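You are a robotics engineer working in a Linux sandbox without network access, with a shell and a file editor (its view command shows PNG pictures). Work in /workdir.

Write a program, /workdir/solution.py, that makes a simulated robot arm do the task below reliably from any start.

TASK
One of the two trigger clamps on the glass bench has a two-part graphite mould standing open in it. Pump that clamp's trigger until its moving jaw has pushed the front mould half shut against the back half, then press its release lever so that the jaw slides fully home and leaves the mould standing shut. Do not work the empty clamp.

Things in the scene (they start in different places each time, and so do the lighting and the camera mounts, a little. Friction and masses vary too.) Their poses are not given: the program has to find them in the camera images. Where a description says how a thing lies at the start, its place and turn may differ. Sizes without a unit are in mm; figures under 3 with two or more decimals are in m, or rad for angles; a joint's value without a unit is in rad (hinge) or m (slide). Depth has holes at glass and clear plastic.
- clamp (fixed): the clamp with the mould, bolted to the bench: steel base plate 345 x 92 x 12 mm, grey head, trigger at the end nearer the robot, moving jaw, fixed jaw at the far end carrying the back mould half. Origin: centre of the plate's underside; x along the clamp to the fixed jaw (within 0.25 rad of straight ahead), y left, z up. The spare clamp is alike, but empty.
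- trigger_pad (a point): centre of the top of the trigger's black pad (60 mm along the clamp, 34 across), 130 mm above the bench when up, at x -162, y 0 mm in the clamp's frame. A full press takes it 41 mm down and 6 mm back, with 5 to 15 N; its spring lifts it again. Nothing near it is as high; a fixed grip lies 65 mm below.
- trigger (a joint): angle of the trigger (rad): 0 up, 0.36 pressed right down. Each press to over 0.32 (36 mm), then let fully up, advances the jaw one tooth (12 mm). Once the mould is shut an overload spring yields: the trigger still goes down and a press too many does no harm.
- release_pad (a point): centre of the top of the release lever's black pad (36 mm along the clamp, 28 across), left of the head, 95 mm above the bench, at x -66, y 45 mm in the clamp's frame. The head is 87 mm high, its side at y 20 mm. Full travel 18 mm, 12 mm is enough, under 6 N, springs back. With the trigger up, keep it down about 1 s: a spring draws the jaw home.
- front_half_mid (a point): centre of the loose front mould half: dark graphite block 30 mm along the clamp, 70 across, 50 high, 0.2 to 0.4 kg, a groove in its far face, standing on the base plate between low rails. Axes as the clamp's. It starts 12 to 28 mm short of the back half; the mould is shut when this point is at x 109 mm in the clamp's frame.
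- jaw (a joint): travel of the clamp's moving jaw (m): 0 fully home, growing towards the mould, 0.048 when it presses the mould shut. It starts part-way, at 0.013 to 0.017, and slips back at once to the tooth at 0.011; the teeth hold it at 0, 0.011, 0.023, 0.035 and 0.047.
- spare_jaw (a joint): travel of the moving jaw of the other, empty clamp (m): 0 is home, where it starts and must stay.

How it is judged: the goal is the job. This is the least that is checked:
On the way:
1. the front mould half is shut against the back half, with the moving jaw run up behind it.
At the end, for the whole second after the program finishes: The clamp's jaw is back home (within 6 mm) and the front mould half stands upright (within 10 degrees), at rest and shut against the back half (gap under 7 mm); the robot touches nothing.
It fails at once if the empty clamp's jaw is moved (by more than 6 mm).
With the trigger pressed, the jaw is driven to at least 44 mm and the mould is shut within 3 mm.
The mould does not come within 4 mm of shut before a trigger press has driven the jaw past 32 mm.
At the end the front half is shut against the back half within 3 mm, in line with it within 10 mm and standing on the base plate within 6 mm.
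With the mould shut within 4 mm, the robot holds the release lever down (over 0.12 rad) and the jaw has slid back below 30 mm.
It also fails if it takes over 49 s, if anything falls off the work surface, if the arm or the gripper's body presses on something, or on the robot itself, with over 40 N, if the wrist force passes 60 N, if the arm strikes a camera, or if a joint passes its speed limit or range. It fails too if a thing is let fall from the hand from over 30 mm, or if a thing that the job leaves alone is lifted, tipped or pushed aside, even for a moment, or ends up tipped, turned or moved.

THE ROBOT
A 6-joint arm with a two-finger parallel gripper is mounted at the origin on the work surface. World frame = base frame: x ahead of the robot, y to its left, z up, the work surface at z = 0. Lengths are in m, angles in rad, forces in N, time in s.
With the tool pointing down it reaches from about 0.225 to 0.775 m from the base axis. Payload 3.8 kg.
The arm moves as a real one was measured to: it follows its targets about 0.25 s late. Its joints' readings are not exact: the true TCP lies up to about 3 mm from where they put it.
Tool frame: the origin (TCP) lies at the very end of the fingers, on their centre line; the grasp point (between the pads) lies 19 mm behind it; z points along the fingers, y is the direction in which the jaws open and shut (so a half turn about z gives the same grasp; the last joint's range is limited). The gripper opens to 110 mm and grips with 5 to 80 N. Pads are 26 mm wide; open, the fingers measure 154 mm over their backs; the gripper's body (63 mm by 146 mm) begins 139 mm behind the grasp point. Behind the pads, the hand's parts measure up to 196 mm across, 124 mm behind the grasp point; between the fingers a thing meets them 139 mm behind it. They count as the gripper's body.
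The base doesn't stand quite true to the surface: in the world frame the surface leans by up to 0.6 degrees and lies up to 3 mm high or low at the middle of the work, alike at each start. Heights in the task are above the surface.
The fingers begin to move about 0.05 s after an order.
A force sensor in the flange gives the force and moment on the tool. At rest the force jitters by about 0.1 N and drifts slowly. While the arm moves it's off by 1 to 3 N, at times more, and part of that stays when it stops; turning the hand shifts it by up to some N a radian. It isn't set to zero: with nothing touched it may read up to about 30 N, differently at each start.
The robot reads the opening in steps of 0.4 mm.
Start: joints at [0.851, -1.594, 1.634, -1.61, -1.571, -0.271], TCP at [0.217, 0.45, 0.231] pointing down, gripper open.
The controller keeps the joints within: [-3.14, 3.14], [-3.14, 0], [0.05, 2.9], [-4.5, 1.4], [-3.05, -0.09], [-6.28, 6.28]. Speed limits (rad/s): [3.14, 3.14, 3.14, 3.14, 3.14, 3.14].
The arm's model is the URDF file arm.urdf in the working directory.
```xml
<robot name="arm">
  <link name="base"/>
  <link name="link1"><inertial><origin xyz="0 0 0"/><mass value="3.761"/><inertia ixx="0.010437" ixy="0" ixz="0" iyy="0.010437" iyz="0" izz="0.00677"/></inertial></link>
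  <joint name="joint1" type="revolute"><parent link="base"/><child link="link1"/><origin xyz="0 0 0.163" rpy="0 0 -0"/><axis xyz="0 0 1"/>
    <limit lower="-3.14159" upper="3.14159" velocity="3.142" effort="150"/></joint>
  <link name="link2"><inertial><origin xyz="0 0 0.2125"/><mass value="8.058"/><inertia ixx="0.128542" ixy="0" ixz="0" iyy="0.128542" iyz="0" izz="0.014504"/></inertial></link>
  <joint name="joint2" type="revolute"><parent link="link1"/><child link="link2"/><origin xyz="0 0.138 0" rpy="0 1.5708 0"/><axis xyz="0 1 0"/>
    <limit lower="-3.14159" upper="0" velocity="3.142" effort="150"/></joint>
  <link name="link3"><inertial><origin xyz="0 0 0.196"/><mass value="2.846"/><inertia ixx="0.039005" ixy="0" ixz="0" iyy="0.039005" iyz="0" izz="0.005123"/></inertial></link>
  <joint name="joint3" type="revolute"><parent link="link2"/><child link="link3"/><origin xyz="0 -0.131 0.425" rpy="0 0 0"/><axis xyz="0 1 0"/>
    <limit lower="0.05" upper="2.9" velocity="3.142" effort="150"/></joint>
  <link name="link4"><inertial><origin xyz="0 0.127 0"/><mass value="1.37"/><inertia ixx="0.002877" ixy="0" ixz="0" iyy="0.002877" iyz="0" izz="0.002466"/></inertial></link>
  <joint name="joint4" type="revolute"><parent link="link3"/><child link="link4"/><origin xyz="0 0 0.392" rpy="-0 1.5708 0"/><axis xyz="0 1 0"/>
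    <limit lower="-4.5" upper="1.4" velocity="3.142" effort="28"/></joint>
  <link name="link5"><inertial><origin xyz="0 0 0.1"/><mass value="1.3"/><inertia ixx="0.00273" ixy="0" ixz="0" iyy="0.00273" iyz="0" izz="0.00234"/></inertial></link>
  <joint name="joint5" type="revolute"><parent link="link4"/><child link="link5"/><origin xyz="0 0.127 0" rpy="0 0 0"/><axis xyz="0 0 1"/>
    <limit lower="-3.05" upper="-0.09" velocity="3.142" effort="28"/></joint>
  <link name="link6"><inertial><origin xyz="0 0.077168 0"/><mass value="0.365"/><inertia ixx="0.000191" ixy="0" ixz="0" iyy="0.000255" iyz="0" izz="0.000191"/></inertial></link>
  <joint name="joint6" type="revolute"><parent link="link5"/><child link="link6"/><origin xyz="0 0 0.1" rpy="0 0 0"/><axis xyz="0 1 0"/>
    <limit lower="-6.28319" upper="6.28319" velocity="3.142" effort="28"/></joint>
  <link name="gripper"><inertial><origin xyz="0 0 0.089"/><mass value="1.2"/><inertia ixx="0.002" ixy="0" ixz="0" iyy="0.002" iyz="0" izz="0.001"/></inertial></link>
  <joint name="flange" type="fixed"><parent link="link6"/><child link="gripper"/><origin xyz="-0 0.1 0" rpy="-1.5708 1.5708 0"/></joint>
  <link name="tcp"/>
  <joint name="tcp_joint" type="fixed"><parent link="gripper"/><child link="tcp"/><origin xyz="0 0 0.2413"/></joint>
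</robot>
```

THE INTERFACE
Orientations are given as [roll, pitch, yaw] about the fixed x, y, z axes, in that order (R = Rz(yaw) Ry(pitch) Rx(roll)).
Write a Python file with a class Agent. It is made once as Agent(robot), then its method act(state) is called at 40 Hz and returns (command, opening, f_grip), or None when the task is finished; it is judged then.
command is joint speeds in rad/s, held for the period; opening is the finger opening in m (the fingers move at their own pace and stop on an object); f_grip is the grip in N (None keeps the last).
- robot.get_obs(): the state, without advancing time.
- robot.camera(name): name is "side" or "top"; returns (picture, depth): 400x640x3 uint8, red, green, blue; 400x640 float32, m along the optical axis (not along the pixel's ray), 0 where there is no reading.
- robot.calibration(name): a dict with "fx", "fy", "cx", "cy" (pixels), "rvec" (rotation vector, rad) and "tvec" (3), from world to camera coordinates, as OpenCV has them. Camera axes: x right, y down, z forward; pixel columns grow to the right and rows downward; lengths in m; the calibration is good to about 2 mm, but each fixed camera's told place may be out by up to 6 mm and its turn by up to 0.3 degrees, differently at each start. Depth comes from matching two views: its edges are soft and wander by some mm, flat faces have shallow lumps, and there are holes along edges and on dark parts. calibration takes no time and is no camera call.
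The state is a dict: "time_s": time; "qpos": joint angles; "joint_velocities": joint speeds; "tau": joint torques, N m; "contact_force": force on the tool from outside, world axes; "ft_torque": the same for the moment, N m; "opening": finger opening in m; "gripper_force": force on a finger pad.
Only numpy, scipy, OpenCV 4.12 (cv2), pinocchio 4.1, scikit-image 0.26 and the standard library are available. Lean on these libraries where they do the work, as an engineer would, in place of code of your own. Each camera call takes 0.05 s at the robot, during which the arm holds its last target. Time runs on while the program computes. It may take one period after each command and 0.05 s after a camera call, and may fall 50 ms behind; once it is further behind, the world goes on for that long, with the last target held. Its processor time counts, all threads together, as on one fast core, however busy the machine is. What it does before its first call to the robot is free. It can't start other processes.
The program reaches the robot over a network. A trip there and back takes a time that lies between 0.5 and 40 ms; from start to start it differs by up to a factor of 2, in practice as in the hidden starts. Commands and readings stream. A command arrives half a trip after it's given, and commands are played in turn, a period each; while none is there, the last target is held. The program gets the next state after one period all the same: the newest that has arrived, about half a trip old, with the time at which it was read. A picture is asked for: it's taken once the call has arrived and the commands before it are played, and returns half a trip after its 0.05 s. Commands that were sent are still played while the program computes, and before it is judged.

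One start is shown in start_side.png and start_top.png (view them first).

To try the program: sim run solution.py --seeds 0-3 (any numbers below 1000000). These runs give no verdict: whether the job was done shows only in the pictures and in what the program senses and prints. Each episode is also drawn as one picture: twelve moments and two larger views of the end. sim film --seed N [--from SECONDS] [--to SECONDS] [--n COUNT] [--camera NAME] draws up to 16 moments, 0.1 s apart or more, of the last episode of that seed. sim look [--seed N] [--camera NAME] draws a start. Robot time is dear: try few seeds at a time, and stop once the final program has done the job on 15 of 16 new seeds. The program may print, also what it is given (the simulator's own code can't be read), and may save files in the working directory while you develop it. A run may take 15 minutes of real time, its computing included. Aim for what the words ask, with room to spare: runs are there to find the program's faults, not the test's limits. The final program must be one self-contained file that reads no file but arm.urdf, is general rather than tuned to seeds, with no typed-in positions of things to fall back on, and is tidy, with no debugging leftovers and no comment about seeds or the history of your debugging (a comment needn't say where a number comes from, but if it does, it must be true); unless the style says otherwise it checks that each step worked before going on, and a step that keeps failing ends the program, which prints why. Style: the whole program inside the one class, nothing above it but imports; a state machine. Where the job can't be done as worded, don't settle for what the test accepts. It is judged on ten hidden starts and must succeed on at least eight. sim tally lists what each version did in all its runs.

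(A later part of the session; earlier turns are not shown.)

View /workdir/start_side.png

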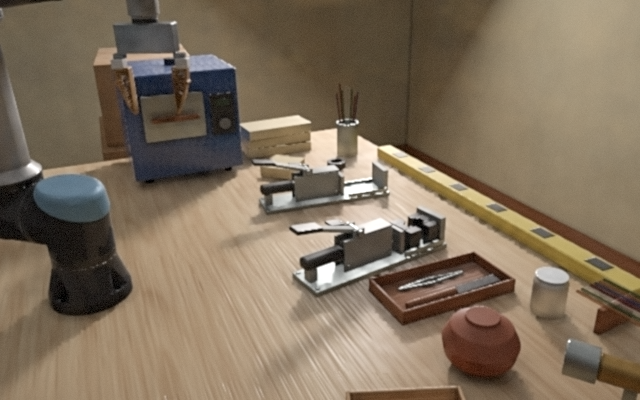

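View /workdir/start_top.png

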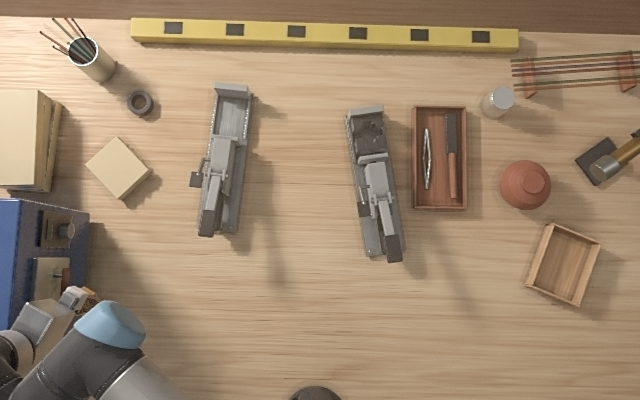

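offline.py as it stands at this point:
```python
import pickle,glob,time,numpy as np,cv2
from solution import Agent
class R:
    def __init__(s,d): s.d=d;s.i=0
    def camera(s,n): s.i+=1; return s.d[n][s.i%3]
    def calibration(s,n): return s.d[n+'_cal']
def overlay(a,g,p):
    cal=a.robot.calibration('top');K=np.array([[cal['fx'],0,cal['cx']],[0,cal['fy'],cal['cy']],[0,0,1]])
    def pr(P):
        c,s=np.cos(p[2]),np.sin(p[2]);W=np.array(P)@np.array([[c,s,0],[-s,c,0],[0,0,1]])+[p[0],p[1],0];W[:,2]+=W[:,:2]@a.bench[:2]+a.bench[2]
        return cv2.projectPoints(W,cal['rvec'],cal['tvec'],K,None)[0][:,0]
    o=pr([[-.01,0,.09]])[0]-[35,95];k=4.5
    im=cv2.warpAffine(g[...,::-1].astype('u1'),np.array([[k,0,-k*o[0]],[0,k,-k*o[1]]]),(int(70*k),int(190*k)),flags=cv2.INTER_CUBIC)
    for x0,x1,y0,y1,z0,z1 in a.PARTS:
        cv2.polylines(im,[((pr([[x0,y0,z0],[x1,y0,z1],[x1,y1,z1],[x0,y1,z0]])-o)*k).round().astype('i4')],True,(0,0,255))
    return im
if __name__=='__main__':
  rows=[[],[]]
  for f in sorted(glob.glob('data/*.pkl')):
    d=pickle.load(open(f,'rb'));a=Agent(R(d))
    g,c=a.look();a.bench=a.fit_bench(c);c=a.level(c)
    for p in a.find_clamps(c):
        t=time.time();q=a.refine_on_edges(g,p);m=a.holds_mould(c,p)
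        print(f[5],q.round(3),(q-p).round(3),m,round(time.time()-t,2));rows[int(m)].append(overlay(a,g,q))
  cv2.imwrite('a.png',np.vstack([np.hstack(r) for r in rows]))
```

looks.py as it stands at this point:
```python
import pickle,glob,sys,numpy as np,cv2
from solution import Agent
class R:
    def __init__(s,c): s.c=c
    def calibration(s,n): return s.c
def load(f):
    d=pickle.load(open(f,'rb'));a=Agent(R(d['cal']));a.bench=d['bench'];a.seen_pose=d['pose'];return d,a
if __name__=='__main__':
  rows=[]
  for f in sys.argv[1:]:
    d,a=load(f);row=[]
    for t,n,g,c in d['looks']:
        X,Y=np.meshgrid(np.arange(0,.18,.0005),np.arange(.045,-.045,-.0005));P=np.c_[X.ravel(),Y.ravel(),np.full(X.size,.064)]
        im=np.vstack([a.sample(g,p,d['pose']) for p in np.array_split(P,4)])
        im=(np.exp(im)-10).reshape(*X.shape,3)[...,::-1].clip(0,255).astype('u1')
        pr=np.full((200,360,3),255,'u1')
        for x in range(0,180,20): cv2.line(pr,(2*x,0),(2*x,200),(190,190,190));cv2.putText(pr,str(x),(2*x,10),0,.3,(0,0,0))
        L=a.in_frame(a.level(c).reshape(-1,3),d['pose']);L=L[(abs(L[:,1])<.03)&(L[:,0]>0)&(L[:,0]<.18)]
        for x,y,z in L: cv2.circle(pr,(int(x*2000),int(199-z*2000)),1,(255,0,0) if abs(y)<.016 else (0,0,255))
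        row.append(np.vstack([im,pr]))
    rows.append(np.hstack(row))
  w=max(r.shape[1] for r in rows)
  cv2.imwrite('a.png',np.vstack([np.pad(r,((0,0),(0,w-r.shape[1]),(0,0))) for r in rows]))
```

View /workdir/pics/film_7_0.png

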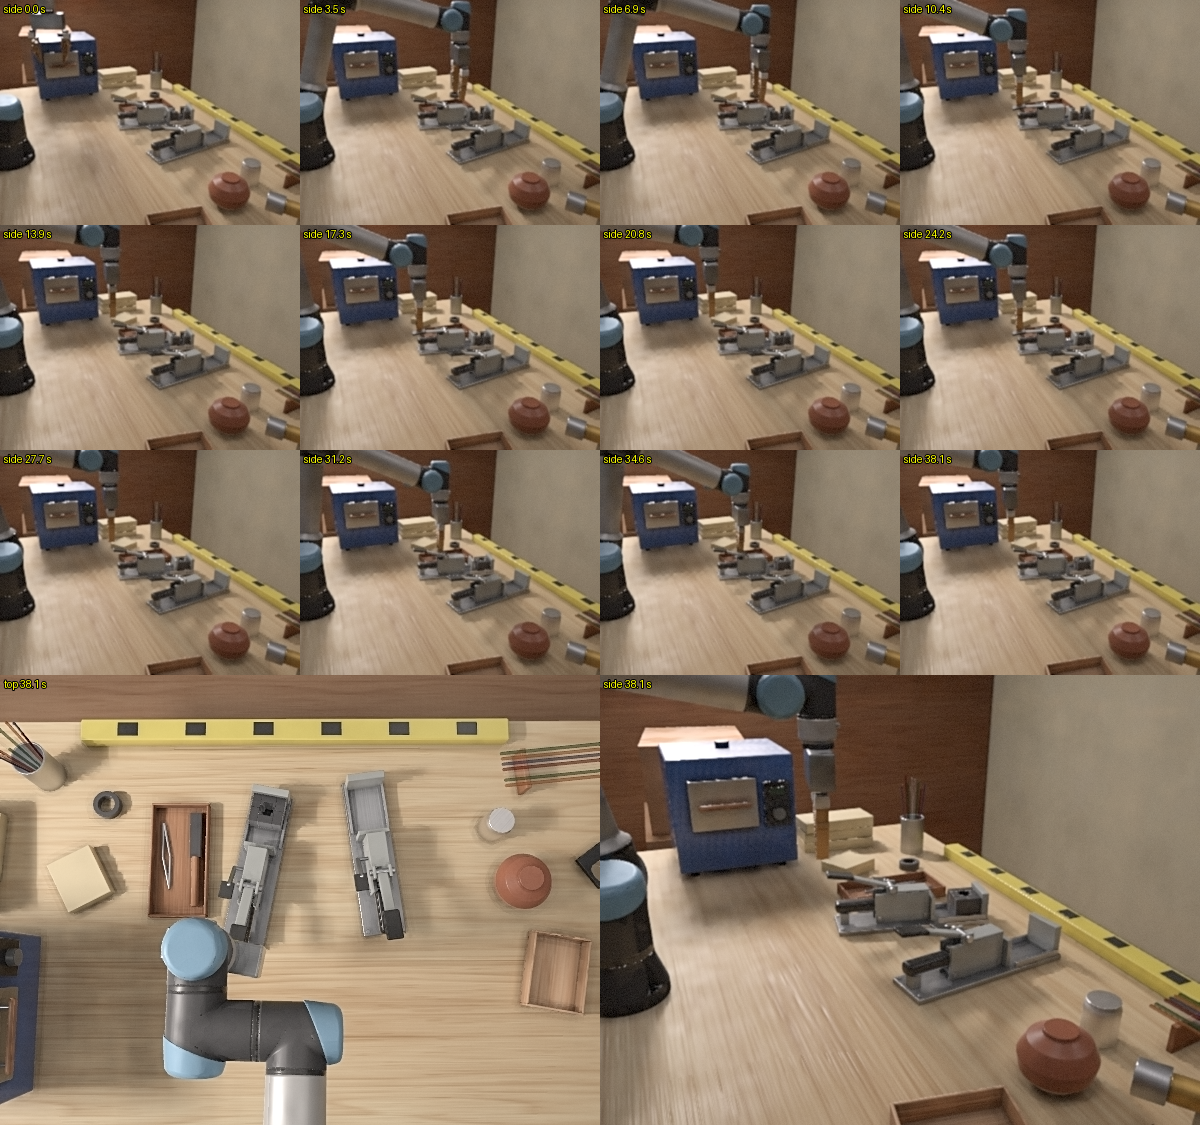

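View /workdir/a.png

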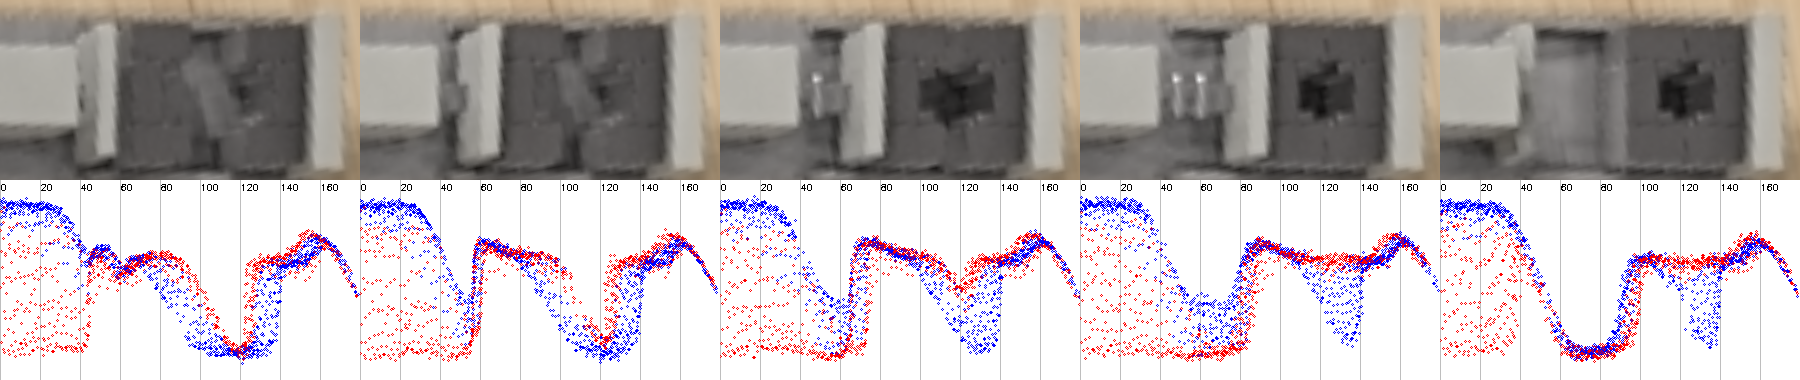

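```bash
cd /workdir; cat > stat.py <<'E'
from offline import *
import looks
np.set_printoptions(linewidth=220,suppress=True)
xs=np.arange(.040,.070,.002)
def prof(a,g,c,p,tag):
    H=np.exp(np.nan_to_num(c[...,2],nan=np.nan)).astype('f4')-10
    P=np.array([[x,y,.066] for x in xs for y in np.linspace(-.028,.028,15)])
    h=a.sample(np.dstack([H]*3),P,p)[:,0].reshape(len(xs),-1)
    l=a.sample(g,P,p).mean(1).reshape(len(xs),-1)
    print(tag,(np.nanmedian(h,1)*1e3).round().astype(int),np.exp(np.median(l,1)).round().astype(int))
print((xs*1e3).round())
for want in(0,1):
  for f in sorted(glob.glob('data/*.pkl')):
    d=pickle.load(open(f,'rb'));a=Agent(R(d))
    g,c=a.look();a.bench=a.fit_bench(c);c=a.level(c)
    for p in a.find_clamps(c):
        if a.holds_mould(c,p)==want: prof(a,g,c,a.refine_on_edges(g,p),want)
d,a=looks.load(glob.glob('logs/*')[0])
for t,n,g,c in d['looks']: prof(a,g,a.level(c),d['pose'],'r')
E
mv stat.py stats1.py; python stats1.py
```

```text
[40. 42. 44. 46. 48. 50. 52. 54. 56. 58. 60. 62. 64. 66. 68. 70.]
0 [70 65 61 54 44 33 24 16 11  9  9  8  8  8  9  8] [140 141 157 166 152 147 149 152 153 152 151 150 150 150 147 145]
0 [73 70 61 48 35 27 21 16 13 11 11 10 11 11 11 11] [134 131 136 128 117 116 118 119 120 120 120 122 124 126 128 128]
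0 [77 70 61 52 41 27 19 15 11 10  9  8  9  9  9  8] [153 149 158 156 150 151 156 157 157 157 158 158 159 160 161 161]
0 [79 78 75 68 59 50 40 29 21 16 13 12 11 12 12 12] [153 160 166 157 141 138 140 142 143 144 146 146 148 150 152 152]
0 [72 67 60 50 42 31 24 18 14 13 13 12 12 12 12 12] [142 148 159 166 168 170 172 173 173 173 177 180 182 186 189 189]
0 [61 52 40 32 24 16 15 13 12 12 13 12 12 12 13 13] [142 121 124 122 130 140 142 145 148 149 148 149 150 151 153 153]
1 [43 45 50 54 58 59 58 52 42 32 25 21 20 19 24 28] [ 73  93  98  96 115 151 160 168 168 107  62  56  61  54  51  62]
1 [61 60 60 61 63 62 60 56 50 40 31 27 26 27 31 37] [118 112 111 112 131 153 160 162 148 102  72  74  85  95  97  95]
1 [63 58 60 62 63 61 60 58 54 55 55 56 57 58 60 59] [137 133 149 147 154 177 183 183 171 121  84  82  83  89  92  93]
1 [49 51 53 58 60 61 60 59 54 50 41 34 29 26 28 29] [117 106 106 105 114 147 167 172 166 141 114 105 103 101  94  92]
1 [55 56 56 58 60 59 56 51 43 33 22 16 13 14 15 16] [ 94  95  96  95 117 160 171 177 165 104  55  48  55  48  40  50]
1 [60 54 54 56 59 60 60 61 58 49 35 26 21 20 23 28] [147 141 139 138 145 170 182 184 181 151 133 137 137 134 121 114]
r [63 58 60 62 63 61 60 58 54 55 55 56 57 58 60 59] [137 133 149 147 154 177 183 183 171 121  84  82  83  89  92  93]
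r [57 41 30 28 28 35 43 49 56 61 65 67 67 66 65 64] [124 115 109  96 116 133 148 158 170 169 177 189 192 193 175 107]
r [41 31 26 22 21 19 18 21 26 33 37 40 46 52 58 61] [129 119 116 123 120 115 103 103  89  90 126 143 149 156 165 169]
r [41 34 22 29 24 22 18 18 17 18 19 18 19 21 24 26] [133 125 123 128 134 125 118 107 110 110 112 118 105 101  88  93]
r [71 65 55 45 35 24 21 17 15 13 14 14 14 14 14 15] [131 130 140 138 133 136 136 135 139 140 144 145 142 136 132 130]
```

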